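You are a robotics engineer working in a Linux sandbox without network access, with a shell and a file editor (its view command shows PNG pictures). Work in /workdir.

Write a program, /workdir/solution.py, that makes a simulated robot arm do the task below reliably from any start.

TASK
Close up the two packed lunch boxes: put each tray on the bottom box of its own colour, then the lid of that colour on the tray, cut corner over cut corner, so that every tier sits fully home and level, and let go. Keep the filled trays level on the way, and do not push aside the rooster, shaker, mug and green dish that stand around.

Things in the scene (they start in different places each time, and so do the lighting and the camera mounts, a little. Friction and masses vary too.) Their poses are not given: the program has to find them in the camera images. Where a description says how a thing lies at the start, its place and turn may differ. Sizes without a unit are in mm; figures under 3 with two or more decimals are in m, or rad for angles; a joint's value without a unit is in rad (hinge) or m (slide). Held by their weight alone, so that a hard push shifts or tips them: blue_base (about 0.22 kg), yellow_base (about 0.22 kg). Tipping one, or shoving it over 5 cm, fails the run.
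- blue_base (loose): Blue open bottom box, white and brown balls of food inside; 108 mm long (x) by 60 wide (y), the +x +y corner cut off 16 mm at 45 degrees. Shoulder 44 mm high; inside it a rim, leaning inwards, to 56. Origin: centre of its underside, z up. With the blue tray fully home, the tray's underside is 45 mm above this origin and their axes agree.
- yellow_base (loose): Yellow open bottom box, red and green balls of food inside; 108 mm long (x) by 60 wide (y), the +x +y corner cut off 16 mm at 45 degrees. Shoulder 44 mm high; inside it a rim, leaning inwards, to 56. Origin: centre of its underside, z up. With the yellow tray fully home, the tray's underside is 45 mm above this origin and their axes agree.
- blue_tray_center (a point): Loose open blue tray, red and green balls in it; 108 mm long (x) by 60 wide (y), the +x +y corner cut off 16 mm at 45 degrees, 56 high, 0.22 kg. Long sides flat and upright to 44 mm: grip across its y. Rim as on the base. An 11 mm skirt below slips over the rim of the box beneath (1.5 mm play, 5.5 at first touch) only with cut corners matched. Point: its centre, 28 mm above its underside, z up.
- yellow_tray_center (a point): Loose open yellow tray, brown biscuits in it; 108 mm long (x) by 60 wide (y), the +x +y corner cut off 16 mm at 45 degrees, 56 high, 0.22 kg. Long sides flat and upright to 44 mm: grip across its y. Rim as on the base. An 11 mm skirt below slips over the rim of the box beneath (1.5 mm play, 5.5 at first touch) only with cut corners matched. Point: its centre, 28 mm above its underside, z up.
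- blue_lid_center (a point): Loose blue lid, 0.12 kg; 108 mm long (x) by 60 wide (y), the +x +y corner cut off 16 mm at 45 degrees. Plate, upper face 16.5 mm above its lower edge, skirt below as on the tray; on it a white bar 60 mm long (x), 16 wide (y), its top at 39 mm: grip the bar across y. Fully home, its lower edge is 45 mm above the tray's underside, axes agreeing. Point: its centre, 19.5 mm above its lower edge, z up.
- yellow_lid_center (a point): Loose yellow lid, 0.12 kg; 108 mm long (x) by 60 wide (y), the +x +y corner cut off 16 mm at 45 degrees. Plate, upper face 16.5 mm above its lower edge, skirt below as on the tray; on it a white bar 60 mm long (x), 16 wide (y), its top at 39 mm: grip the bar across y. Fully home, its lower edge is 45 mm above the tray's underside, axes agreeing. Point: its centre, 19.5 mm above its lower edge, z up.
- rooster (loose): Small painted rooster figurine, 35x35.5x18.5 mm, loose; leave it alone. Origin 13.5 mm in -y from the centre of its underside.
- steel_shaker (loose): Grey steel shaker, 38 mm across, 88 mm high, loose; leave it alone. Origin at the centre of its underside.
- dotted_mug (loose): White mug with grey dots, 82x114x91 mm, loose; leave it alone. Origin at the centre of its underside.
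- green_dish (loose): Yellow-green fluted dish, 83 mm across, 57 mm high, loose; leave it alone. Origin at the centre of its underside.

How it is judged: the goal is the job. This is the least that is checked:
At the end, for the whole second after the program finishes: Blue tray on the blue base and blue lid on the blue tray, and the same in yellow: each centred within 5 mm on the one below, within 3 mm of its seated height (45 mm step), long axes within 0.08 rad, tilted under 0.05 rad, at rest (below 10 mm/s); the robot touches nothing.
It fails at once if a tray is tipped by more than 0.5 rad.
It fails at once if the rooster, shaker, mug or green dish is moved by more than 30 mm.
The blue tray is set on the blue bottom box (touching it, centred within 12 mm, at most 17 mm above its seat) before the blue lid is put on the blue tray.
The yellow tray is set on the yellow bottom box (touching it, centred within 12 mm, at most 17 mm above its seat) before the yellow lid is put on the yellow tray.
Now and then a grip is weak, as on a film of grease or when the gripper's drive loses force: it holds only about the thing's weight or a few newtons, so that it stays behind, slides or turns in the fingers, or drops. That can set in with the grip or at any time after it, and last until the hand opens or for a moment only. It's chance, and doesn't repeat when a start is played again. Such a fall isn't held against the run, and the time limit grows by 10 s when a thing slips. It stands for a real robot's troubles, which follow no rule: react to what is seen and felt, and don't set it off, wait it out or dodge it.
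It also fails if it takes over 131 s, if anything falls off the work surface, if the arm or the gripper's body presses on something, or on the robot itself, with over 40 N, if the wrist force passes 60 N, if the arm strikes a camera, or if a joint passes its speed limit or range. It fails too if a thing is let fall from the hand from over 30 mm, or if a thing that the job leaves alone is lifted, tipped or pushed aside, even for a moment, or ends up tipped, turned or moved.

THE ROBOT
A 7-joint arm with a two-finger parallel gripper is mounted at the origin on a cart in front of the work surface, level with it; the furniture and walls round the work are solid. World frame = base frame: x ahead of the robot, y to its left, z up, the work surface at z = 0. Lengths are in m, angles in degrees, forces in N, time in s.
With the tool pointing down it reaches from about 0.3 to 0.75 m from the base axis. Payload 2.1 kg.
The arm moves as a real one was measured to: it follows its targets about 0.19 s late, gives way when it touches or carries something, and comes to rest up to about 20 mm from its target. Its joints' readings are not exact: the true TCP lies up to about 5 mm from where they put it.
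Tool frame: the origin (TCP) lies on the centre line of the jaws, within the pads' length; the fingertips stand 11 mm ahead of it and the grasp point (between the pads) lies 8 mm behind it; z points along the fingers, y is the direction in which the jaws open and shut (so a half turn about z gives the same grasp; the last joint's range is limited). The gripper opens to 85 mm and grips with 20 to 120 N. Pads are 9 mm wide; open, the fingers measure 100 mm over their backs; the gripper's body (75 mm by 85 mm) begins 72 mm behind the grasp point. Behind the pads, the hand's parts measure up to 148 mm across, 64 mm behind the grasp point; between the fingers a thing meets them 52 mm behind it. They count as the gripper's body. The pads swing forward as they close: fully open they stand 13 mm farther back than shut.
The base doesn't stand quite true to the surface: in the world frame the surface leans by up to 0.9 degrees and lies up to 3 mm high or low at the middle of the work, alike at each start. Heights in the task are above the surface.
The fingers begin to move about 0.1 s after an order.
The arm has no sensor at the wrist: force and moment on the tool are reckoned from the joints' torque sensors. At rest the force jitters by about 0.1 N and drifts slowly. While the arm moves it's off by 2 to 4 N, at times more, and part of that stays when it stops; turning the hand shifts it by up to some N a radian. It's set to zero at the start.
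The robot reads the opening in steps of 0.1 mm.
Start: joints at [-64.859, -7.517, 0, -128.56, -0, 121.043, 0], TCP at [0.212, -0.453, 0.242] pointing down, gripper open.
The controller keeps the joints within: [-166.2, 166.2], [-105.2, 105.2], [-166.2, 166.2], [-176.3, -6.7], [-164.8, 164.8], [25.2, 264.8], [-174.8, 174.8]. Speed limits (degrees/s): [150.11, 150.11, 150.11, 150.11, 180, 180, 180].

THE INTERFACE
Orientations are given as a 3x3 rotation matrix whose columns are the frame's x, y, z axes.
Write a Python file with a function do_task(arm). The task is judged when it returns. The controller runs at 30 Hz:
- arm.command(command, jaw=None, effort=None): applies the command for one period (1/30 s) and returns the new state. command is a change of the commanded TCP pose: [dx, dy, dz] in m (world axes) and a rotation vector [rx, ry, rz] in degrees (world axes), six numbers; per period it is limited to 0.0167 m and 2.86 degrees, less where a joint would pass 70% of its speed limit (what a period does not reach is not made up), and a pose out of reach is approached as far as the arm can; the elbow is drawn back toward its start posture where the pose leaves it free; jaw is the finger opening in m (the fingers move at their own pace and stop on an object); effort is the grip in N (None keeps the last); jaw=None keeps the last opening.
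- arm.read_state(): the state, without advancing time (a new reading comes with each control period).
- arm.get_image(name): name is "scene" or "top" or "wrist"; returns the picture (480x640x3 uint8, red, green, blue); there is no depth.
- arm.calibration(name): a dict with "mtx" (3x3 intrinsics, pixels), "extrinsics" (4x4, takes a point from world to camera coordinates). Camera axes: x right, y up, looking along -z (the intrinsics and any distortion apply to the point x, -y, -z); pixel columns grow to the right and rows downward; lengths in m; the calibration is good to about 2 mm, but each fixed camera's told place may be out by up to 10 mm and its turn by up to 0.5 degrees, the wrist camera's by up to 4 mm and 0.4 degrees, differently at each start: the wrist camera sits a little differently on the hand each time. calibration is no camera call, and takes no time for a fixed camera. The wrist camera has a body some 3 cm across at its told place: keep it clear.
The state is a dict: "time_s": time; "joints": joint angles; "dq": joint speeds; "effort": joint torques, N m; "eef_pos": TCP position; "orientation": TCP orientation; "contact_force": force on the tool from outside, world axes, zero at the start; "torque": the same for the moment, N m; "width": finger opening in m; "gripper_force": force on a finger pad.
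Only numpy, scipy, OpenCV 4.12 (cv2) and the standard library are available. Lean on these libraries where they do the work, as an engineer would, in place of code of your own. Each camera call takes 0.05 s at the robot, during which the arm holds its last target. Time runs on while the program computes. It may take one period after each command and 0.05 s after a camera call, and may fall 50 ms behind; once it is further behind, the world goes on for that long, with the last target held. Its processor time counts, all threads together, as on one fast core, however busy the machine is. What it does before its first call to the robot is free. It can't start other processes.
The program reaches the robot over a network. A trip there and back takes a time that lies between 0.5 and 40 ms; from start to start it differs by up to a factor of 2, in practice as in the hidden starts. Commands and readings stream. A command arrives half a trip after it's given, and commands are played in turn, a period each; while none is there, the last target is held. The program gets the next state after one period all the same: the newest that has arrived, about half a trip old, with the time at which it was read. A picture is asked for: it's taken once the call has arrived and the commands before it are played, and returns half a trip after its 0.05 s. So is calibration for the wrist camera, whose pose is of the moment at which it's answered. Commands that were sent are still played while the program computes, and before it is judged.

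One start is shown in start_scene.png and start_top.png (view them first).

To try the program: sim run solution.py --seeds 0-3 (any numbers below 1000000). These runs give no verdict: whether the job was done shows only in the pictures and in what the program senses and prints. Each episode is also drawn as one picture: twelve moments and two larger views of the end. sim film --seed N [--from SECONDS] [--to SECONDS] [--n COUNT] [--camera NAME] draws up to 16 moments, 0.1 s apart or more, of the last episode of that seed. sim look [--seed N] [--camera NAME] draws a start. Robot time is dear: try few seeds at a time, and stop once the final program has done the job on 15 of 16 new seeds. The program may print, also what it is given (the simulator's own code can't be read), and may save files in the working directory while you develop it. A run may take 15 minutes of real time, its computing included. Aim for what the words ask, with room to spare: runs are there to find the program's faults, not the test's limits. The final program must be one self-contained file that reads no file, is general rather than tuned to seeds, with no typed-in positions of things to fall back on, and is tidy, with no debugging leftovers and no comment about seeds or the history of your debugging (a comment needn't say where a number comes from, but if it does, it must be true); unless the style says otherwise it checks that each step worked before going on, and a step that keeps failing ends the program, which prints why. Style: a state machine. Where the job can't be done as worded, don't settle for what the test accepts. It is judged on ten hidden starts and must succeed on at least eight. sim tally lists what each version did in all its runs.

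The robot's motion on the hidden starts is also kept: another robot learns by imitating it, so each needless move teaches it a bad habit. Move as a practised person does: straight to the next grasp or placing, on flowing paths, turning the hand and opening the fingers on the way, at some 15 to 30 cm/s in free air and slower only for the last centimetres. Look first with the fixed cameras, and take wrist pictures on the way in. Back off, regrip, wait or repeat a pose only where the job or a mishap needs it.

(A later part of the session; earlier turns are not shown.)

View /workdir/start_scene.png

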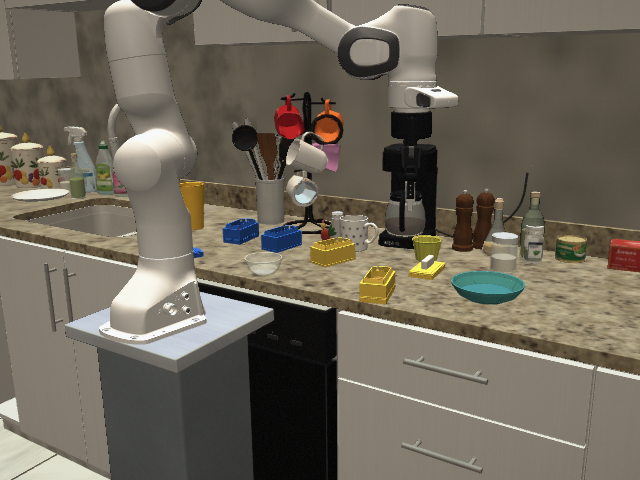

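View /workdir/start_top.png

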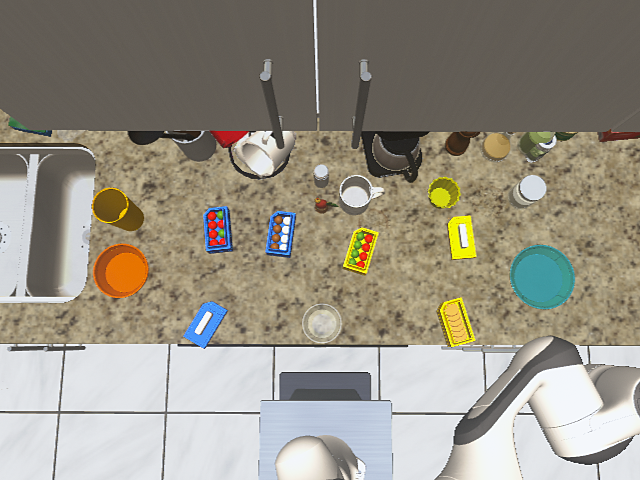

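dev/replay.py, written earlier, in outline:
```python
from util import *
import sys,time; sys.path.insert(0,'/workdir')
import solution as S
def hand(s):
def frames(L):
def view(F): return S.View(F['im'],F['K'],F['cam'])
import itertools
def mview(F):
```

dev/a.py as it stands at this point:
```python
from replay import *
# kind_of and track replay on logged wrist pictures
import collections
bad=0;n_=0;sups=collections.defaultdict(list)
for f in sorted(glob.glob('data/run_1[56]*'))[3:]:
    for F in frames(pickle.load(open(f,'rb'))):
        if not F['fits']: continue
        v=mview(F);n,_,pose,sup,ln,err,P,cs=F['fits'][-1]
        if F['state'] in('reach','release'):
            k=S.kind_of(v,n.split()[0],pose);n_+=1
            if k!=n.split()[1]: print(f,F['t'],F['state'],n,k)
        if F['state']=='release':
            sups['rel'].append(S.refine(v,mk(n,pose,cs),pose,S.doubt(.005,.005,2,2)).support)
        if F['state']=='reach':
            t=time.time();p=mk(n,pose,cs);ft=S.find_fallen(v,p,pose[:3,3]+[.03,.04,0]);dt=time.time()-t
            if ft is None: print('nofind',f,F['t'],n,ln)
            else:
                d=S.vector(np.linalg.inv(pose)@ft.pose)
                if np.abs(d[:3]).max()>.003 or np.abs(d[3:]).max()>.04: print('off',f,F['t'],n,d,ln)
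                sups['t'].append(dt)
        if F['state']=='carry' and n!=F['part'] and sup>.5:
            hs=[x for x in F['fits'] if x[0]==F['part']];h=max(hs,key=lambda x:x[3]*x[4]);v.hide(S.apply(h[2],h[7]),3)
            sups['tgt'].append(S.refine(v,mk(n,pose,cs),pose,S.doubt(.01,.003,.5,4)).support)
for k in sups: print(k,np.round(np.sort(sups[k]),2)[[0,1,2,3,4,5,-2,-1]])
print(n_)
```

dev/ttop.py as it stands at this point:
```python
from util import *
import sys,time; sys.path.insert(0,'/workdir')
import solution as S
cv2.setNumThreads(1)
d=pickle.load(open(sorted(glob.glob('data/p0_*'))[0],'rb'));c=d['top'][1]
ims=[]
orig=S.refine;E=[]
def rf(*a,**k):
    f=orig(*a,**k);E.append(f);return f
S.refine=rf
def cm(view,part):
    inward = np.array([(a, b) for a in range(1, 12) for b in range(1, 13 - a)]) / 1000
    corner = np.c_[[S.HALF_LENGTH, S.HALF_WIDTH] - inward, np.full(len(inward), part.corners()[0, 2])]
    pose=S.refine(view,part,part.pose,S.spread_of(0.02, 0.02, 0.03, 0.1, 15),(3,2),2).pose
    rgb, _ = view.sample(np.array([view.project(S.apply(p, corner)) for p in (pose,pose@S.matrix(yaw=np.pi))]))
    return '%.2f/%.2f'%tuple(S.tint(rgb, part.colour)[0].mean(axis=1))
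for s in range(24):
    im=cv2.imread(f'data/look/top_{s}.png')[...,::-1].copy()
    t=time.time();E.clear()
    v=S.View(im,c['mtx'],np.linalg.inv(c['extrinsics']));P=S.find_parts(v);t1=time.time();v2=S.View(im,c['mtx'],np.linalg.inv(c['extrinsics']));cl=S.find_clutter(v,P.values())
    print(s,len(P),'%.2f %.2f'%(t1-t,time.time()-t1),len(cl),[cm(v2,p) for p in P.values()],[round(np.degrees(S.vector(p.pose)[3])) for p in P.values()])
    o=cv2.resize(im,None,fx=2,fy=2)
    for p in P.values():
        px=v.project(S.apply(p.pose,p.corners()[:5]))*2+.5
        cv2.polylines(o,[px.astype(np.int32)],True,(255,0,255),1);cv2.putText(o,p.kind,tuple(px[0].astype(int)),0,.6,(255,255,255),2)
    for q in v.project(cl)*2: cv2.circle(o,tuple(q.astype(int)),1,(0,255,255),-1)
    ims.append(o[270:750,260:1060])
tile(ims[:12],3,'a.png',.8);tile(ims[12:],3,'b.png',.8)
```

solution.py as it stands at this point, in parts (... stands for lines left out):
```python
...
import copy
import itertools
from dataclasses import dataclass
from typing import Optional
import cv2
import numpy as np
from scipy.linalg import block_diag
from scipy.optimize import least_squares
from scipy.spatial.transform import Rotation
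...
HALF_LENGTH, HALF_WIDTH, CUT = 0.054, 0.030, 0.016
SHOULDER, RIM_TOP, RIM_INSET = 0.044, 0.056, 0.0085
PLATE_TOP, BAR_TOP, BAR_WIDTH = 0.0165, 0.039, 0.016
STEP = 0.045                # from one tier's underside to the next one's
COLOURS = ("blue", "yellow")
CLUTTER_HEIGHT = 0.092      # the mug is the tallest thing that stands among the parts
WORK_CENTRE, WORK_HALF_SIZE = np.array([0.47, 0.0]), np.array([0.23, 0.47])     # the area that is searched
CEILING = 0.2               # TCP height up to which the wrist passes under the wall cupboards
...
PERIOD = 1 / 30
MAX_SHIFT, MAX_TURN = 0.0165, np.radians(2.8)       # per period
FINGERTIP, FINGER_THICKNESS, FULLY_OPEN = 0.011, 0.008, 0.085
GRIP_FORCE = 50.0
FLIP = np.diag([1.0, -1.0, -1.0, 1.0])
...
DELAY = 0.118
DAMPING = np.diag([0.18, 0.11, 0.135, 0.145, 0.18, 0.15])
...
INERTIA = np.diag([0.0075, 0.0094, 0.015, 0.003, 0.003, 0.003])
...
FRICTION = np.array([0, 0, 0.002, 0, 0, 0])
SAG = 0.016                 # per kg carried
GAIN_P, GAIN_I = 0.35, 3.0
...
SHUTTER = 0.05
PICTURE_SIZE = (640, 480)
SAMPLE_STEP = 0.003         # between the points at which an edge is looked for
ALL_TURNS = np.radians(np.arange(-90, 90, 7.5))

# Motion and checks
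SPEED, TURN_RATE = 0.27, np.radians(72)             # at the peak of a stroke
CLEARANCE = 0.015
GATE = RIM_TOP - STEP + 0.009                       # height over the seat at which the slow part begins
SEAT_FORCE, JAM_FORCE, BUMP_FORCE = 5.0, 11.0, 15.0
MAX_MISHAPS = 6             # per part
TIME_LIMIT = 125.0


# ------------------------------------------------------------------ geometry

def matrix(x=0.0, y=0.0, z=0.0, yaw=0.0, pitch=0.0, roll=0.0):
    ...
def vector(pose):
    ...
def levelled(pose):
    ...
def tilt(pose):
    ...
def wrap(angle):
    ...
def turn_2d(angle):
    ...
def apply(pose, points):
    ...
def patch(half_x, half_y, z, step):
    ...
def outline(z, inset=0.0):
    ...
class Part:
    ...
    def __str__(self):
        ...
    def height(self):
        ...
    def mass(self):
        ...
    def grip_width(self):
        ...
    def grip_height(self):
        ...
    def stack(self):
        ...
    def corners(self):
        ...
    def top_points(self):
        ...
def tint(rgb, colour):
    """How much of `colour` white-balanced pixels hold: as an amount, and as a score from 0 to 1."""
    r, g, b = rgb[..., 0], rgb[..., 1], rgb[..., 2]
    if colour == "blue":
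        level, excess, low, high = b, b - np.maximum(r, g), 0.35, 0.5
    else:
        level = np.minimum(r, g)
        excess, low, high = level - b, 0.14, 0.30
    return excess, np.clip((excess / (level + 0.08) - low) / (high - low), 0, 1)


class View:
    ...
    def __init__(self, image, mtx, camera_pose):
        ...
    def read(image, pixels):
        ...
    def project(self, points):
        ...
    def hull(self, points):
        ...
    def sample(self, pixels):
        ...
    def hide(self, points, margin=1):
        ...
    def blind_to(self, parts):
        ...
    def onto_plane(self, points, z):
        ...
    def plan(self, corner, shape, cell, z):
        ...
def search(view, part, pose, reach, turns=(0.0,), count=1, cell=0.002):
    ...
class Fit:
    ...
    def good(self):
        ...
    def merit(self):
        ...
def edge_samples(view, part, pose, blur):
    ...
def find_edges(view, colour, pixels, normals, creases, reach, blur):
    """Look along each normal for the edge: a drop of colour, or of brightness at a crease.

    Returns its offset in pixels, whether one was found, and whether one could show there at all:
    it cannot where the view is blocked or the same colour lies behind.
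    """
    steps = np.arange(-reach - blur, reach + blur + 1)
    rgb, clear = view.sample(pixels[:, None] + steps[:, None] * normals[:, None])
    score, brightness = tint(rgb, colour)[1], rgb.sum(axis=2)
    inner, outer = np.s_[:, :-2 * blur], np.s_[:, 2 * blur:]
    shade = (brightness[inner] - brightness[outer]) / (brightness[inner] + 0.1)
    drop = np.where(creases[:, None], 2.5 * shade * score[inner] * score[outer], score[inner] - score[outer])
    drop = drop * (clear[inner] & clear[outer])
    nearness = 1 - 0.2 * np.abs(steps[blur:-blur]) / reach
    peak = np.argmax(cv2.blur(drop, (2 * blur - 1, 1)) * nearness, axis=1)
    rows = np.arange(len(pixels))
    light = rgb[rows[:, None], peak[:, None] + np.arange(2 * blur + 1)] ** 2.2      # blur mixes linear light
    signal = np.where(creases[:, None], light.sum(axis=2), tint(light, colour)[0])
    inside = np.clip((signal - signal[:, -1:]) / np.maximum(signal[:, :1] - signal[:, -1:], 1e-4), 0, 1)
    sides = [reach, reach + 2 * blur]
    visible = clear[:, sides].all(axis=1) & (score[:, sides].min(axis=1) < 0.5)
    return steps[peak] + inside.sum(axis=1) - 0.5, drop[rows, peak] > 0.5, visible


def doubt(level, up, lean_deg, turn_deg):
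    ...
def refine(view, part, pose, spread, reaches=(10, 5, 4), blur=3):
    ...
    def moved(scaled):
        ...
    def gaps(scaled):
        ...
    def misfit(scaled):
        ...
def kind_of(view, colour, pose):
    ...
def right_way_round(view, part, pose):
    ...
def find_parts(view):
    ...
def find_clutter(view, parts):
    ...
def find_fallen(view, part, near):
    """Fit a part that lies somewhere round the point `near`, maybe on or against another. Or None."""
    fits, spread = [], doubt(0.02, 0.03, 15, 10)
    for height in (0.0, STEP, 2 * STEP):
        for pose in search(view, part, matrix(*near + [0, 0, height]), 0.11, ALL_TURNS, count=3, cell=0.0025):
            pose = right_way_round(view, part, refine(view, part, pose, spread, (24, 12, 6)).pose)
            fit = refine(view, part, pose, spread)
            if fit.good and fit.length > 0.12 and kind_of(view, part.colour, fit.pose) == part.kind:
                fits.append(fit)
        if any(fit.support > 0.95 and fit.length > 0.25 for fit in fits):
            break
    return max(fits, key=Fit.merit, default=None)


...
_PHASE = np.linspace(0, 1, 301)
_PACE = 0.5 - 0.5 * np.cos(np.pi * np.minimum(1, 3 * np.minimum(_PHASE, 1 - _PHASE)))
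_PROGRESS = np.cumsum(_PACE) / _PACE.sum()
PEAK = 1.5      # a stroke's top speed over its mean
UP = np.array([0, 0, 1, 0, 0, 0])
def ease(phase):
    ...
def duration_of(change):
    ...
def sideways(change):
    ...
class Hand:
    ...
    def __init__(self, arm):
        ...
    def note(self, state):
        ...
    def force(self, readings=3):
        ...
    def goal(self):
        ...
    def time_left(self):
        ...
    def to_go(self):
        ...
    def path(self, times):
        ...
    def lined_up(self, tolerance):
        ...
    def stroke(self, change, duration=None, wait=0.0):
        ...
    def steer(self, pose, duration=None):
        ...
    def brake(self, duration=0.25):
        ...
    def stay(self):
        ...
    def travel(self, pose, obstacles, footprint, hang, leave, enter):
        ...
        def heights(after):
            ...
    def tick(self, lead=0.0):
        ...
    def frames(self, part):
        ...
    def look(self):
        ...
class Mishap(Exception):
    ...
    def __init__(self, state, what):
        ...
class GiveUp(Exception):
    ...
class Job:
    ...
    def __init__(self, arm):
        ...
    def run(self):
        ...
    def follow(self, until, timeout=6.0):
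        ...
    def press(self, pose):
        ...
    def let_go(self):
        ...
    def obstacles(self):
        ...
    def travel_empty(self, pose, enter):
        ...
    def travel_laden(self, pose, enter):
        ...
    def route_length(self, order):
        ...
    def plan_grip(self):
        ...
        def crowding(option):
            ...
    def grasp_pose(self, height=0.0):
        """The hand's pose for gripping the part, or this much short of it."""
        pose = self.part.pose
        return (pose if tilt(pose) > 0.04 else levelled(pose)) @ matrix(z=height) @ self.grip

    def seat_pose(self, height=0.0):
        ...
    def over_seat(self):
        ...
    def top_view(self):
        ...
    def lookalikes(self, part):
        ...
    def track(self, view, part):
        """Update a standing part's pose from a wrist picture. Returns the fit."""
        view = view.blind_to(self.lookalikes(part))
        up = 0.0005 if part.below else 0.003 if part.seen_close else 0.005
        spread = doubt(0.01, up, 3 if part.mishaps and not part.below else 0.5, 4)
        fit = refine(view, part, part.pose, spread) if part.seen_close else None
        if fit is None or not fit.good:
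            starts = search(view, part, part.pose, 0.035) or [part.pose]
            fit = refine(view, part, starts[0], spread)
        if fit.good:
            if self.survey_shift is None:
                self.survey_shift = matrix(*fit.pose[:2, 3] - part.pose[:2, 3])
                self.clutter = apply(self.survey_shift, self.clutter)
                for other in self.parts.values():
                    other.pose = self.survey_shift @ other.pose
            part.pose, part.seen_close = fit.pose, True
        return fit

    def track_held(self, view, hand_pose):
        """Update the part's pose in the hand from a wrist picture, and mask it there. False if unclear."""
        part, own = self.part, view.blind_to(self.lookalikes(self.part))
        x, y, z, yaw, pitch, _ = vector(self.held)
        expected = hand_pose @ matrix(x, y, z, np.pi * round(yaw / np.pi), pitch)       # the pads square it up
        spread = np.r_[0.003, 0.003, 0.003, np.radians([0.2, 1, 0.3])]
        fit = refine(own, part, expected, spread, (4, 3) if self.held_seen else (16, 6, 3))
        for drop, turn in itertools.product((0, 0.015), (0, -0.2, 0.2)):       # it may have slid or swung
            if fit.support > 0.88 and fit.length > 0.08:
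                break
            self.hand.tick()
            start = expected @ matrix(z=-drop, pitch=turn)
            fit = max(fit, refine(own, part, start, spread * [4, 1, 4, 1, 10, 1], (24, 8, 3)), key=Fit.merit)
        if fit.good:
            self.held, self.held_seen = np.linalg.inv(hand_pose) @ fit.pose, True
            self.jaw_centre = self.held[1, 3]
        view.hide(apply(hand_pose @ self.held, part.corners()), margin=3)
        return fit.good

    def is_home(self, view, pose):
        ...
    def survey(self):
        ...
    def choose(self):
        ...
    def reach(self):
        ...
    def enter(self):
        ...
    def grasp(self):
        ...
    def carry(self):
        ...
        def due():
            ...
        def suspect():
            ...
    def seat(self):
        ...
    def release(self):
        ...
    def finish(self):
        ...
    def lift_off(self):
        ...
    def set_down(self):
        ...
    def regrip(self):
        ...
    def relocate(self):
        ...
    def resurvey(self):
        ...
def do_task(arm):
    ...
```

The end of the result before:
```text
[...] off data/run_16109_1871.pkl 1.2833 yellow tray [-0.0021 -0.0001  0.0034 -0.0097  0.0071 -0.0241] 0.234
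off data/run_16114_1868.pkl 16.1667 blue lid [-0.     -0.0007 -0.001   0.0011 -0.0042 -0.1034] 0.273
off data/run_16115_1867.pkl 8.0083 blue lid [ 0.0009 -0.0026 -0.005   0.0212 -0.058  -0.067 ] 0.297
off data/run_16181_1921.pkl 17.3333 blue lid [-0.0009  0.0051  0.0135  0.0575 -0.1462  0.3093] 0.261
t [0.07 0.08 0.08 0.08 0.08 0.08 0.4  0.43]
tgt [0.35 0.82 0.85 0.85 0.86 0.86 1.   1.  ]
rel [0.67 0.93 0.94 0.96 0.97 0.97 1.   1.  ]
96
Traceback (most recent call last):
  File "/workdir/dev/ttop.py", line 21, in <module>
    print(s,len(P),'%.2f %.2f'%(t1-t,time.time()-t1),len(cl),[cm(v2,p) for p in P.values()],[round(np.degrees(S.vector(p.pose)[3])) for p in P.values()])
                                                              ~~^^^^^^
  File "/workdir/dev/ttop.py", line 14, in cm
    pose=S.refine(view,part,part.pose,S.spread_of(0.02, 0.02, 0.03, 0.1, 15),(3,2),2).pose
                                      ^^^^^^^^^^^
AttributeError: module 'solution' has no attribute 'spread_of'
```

```bash
cd /workdir; sed -i 's/S.spread_of(0.02, 0.02, 0.03, 0.1, 15)/S.doubt(0.02, 0.03, 0.1, 15)/' dev/ttop.py; python3 dev/ttop.py | sed 's/\[.*\] \[/[/' | tr '\n' ';'
cat >> dev/replay.py <<'E'
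def draw(v,p,pose,txt='',reach=4):
    o=v.image.copy();o[v.clear<255]//=2
    pts,nr,cr=S.edge_samples(v,p,pose,3);px=v.project(S.apply(pose,pts));off,fd,vis=S.find_edges(v,p.colour,px,nr,cr,reach,3)
    for q,o_,f,s in zip(px,off,fd,vis): cv2.circle(o,tuple(np.rint(q).astype(int)),1,(0,255,0) if f and abs(o_)<2 else (255,128,0) if f else (255,0,0) if s else (255,255,255),-1)
    cv2.putText(o,txt,(5,20),0,.6,(255,255,255),2);return o
E
cat > dev/a.py <<'E'
from replay import *
ims=[]
for f in sorted(glob.glob('data/run_1[56]*'))[3:]:
    for F in frames(pickle.load(open(f,'rb'))):
        if not F['fits']: continue
        v=mview(F);n,_,pose,sup,ln,err,P,cs=F['fits'][-1];p=mk(n,pose,cs)
        if F['state']=='carry':
            if n==F['part'] or sup<.5: continue
            hs=[x for x in F['fits'] if x[0]==F['part']];h=max(hs,key=lambda x:x[3]*x[4]);v.hide(S.apply(h[2],h[7]),3)
        ft=S.refine(v,p,pose,S.doubt(.01,.003,.5,4))
        if ft.support<.86: ims.append(draw(v,p,ft.pose,'%s %.2f %s %.2f'%(f[9:14],F['t'],n,ft.support)))
print(len(ims));tile(ims[:9],3,'a.png')
E
python3 dev/a.py
```

View /workdir/pics/a.png

```text
0 6 0.26 0.01 321 [27, 8, 14, -20, -31, 7];1 6 0.24 0.01 239 [19, 43, 17, -4, -5, -25];2 6 0.17 0.01 307 [34, -16, 3, 1, -18, -19];3 6 0.17 0.01 302 [3, -20, 35, -14, -40, -5];4 6 0.17 0.01 290 [-5, 30, -16, 3, -12, 9];5 6 0.18 0.01 343 [-2, -9, 3, -2, -19, 14];6 6 0.16 0.01 290 [-20, -35, -7, 16, -9, 10];7 6 0.17 0.01 286 [-11, 13, -40, -4, 23, -17];8 6 0.18 0.01 305 [12, -25, -4, -45, -25, 32];9 6 0.18 0.01 339 [10, -29, 31, 15, -41, -29];10 6 0.18 0.01 340 [-18, -14, -2, 14, 5, -13];11 6 0.17 0.01 284 [17, -21, -14, 17, -17, 19];12 6 0.18 0.01 316 [-16, -1, -18, -42, 21, -30];13 6 0.18 0.01 291 [-2, 10, -10, -20, -32, -18];14 6 0.17 0.01 304 [14, 20, -7, 13, 7, 9];15 6 0.18 0.01 271 [4, -19, 0, -7, 18, -12];16 6 0.18 0.01 312 [-32, -14, -7, 11, 13, 45];17 6 0.18 0.01 229 [31, -28, 3, 5, -6, -21];18 6 0.18 0.01 340 [37, 21, -21, 2, -17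, 16];19 6 0.20 0.01 309 [-7, -11, -18, 1, -34, 24];20 6 0.19 0.01 333 [11, 22, 1, -24, 19, 6];21 6 0.17 0.01 307 [6, -19, -14, -21, -18, 27];22 6 0.19 0.01 372 [-7, 5, 2, -3, 11, 8];23 6 0.18 0.01 332 [-18, 8, -24, -14, 34, -32];11
```

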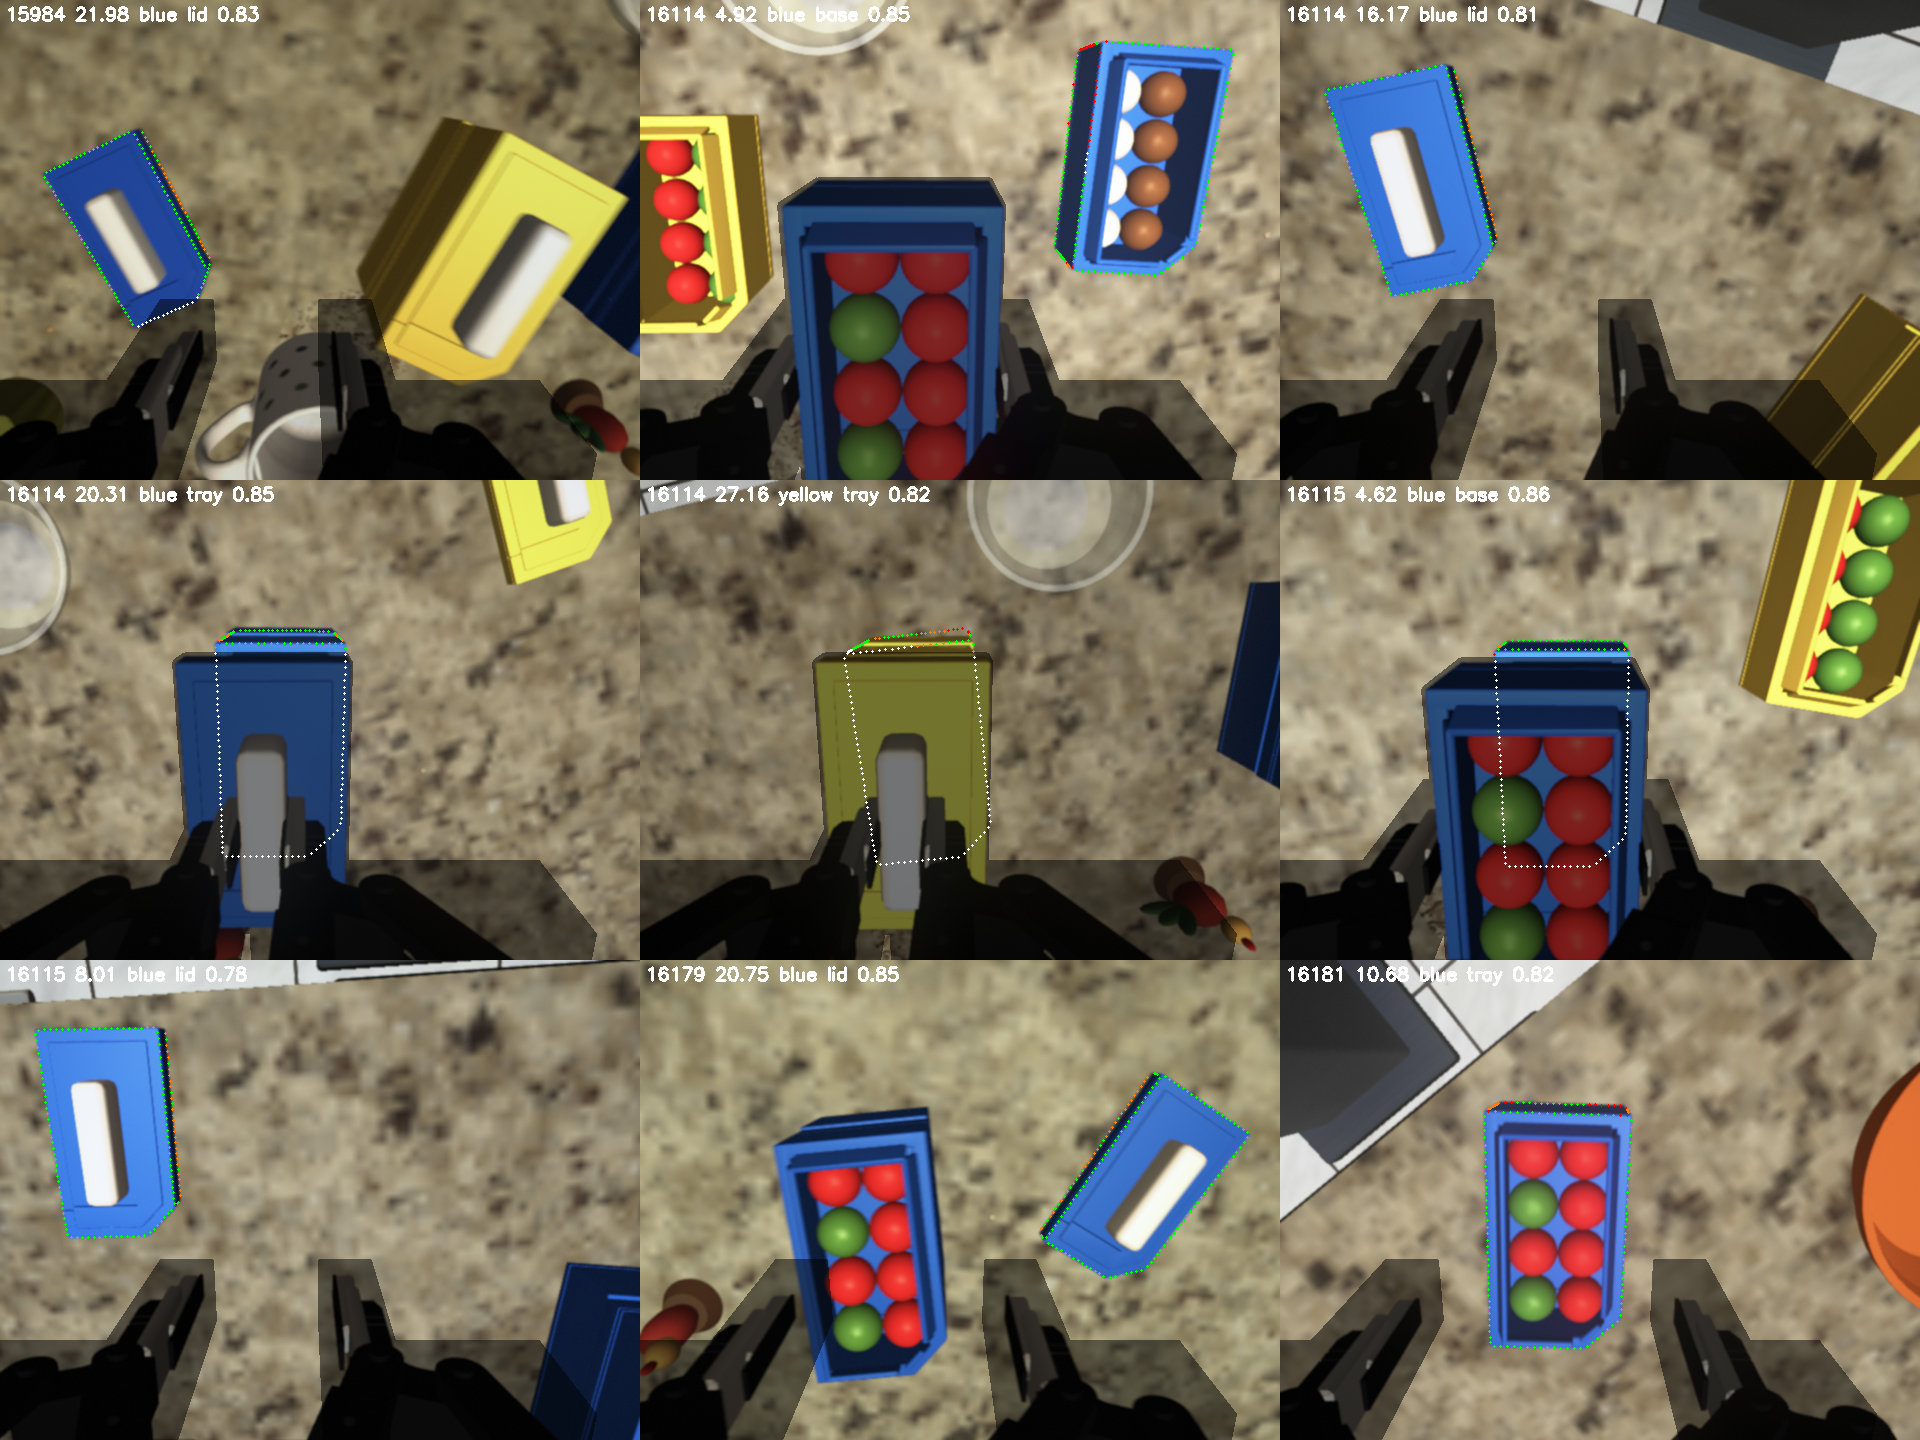

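```bash
cd /workdir; python3 - <<'E'
s=open('solution.py').read()
s=s.replace('''        level, excess, low, high = b, b - np.maximum(r, g), 0.35, 0.5
    else:
        level = np.minimum(r, g)
        excess, low, high = level - b, 0.14, 0.30
    return excess, np.clip((excess / (level + 0.08) - low) / (high - low), 0, 1)
''','''        level, excess = b, b - np.maximum(r, g)
        least = 0.22 + 0.2 * np.clip(r - 0.6, 0, 1)     # white looks bluish beside the counter
    else:
        level = np.minimum(r, g)
        excess, least = level - b, 0.14
    return excess, np.clip((excess / (level + 0.08) - least) / 0.15, 0, 1)
''')
s=s.replace('''    drop = np.where(creases[:, None], 2.5 * shade * score[inner] * score[outer], score[inner] - score[outer])
''','''    shade = np.minimum(1, 2.5 * shade) * score[inner] * score[outer]
    drop = np.where(creases[:, None], shade, score[inner] - score[outer])
''')
s=s.replace("nearness = 1 - 0.2 *","nearness = 1 - 0.3 *")
a=s.index('''    fits, spread = [], doubt(0.02, 0.03, 15, 10)''');b=s.index("    return max(fits, key=Fit.merit, default=None)")
s=s[:a]+'''    fits, level, askew = [], doubt(0.02, 0.003, 0.3, 10), doubt(0.02, 0.03, 10, 10)
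    for height, spread in ((0.0, level), (0.0, askew), (STEP, askew), (2 * STEP, askew)):
        for pose in search(view, part, matrix(*near + [0, 0, height]), 0.11, ALL_TURNS, count=3, cell=0.0025):
            pose = right_way_round(view, part, refine(view, part, pose, spread, (24, 12, 6)).pose)
            fit = refine(view, part, pose, spread)
            if fit.good and fit.length > 0.12 and kind_of(view, part.colour, fit.pose) == part.kind:
                fits.append(fit)
        if any(fit.support > 0.93 and fit.length > 0.2 for fit in fits):
            break
'''+s[b:]
a=s.index('''        up = 0.0005 if part.below''');b=s.index("    def track_held(")
s=s[:a]+'''        up = 0.0005 if part.below else 0.003 if part.seen_close else 0.005
        lean = 3 if tilt(part.pose) > ASKEW else 0.4
        fit = Fit(part.pose, 0.0, 0.0)
        if part.seen_close:
            fit = refine(view, part, part.pose, doubt(0.004, up, lean, 0.4 if part.below else 1))
        if not fit.good:
            starts = search(view, part, part.pose, 0.035) or [part.pose]
            fit = refine(view, part, starts[0], doubt(0.01, up, lean, 4 if self.part.mishaps else 1.5))
        if not fit.good:
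            return fit
        if self.survey_shift is None:
            self.survey_shift = matrix(*fit.pose[:2, 3] - part.pose[:2, 3])
            self.clutter = apply(self.survey_shift, self.clutter)
            for other in self.parts.values():
                other.pose = self.survey_shift @ other.pose
        # A seated tray was measured from much closer when it was let go: keep that unless it has moved.
        if not part.below or self.part.mishaps or sideways(vector(np.linalg.inv(part.pose) @ fit.pose)) > 0.005:
            part.pose, part.seen_close = fit.pose, True
        return fit

'''+s[b:]
s=s.replace("tilt(pose) > 0.04 else","tilt(pose) > ASKEW else")
s=s.replace("MAX_MISHAPS = 6 ","ASKEW = 0.04                # tilt from which a part counts as not standing level\nMAX_MISHAPS = 6 ")
open('solution.py','w').write(s)
E
python3 dev/ttop.py | sed 's/\[.*\] \[/[/' | tr '\n' ';'
cat > dev/b.py <<'E'
from replay import *
ims=[];T=[]
for f in sorted(glob.glob('data/run_1[56]*'))[3:]:
    for F in frames(pickle.load(open(f,'rb'))):
        if not F['fits']: continue
        v=mview(F);n,_,pose,sup,ln,err,P,cs=F['fits'][-1];p=mk(n,pose,cs)
        if F['state']=='carry':
            if n==F['part'] or sup<.5: continue
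            hs=[x for x in F['fits'] if x[0]==F['part']];h=max(hs,key=lambda x:x[3]*x[4]);v.hide(S.apply(h[2],h[7]),3)
        ft=S.refine(v,p,pose,S.doubt(.004,.001 if p.below else .003,.4,.4 if p.below else 1))
        d=S.vector(np.linalg.inv(pose)@ft.pose)
        if ft.support<.9 or S.sideways(d)>.0025: ims.append(draw(v,p,ft.pose,'%s %.2f %s %.2f %.1f'%(f[9:14],F['t'],n,ft.support,S.sideways(d)*1e3)))
        if F['state']=='reach':
            ft=S.find_fallen(v,p,pose[:3,3]+[.03,.04,0])
            if ft is None: print('nofind',f,F['t'],n,ln)
            else:
                d=S.vector(np.linalg.inv(pose)@ft.pose)
                if np.abs(d[:3]).max()>.003 or np.abs(d[3:]).max()>.03: print('off',f,F['t'],n,d,ln)
print(len(ims));tile(ims[:9],3,'a.png')
E
python3 dev/b.py
```

View /workdir/pics/a.png

```text
0 6 0.30 0.01 321 [27, 8, 14, -20, -31, 7];1 6 0.28 0.01 239 [19, 43, 17, -4, -25, -6];2 6 0.30 0.01 307 [34, -16, 3, 1, -18, -19];3 6 0.30 0.01 302 [3, -20, 35, -14, -40, -5];4 6 0.30 0.01 290 [-6, 30, -16, 3, -12, 9];5 6 0.30 0.01 343 [-2, 3, -2, -9, -19, 14];6 6 0.27 0.01 290 [-20, -36, -7, 16, -9, 10];7 6 0.30 0.01 286 [-11, 13, -40, 23, -4, -17];8 6 0.29 0.01 305 [-25, -4, -45, 12, -25, 32];9 6 0.30 0.01 339 [10, -29, 31, 15, -41, -29];10 6 0.29 0.01 340 [-18, -14, -2, 14, 5, -13];11 6 0.29 0.01 284 [17, -21, -14, 17, -17, 19];12 6 0.30 0.01 316 [-1, -18, -42, -16, 21, -30];13 6 0.29 0.01 291 [-2, 10, -10, -20, -33, -18];14 6 0.29 0.01 304 [14, 20, -7, 13, 7, 9];15 6 0.27 0.02 271 [0, -19, -7, 18, 5, -12];16 6 0.29 0.02 312 [-32, -14, -7, 11, 13, 45];17 6 0.28 0.02 229 [-29, 31, 3, 5, -6, -21];18 6 0.30 0.02 340 [37, 21, -21, 2, -17, 15];19 6 0.20 0.01 309 [-7, -13, -18, 1, -34, 24];20 6 0.24 0.02 333 [11, 22, 1, -24, 19, 6];21 6 0.28 0.02 307 [-19, -14, -21, -18, 6, 26];22 6 0.31 0.02 372 [-7, 5, 2, -3, 11, 8];23 6 0.29 0.02 332 [-18, 8, -24, -14, 34, -32];off data/run_15973_1757.pkl 21.475 blue lid [ 0.      0.0001  0.0004  0.0004 -0.0052 -0.0466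] 0.28800000000000003
off data/run_16109_1871.pkl 1.2833 yellow tray [-0.0022 -0.0001  0.0034 -0.0103  0.0093 -0.0235] 0.234
off data/run_16179_1918.pkl 8.1583 yellow lid [ 0.0006 -0.0011 -0.0037 -0.0064  0.0118  0.0013] 0.249
1
```

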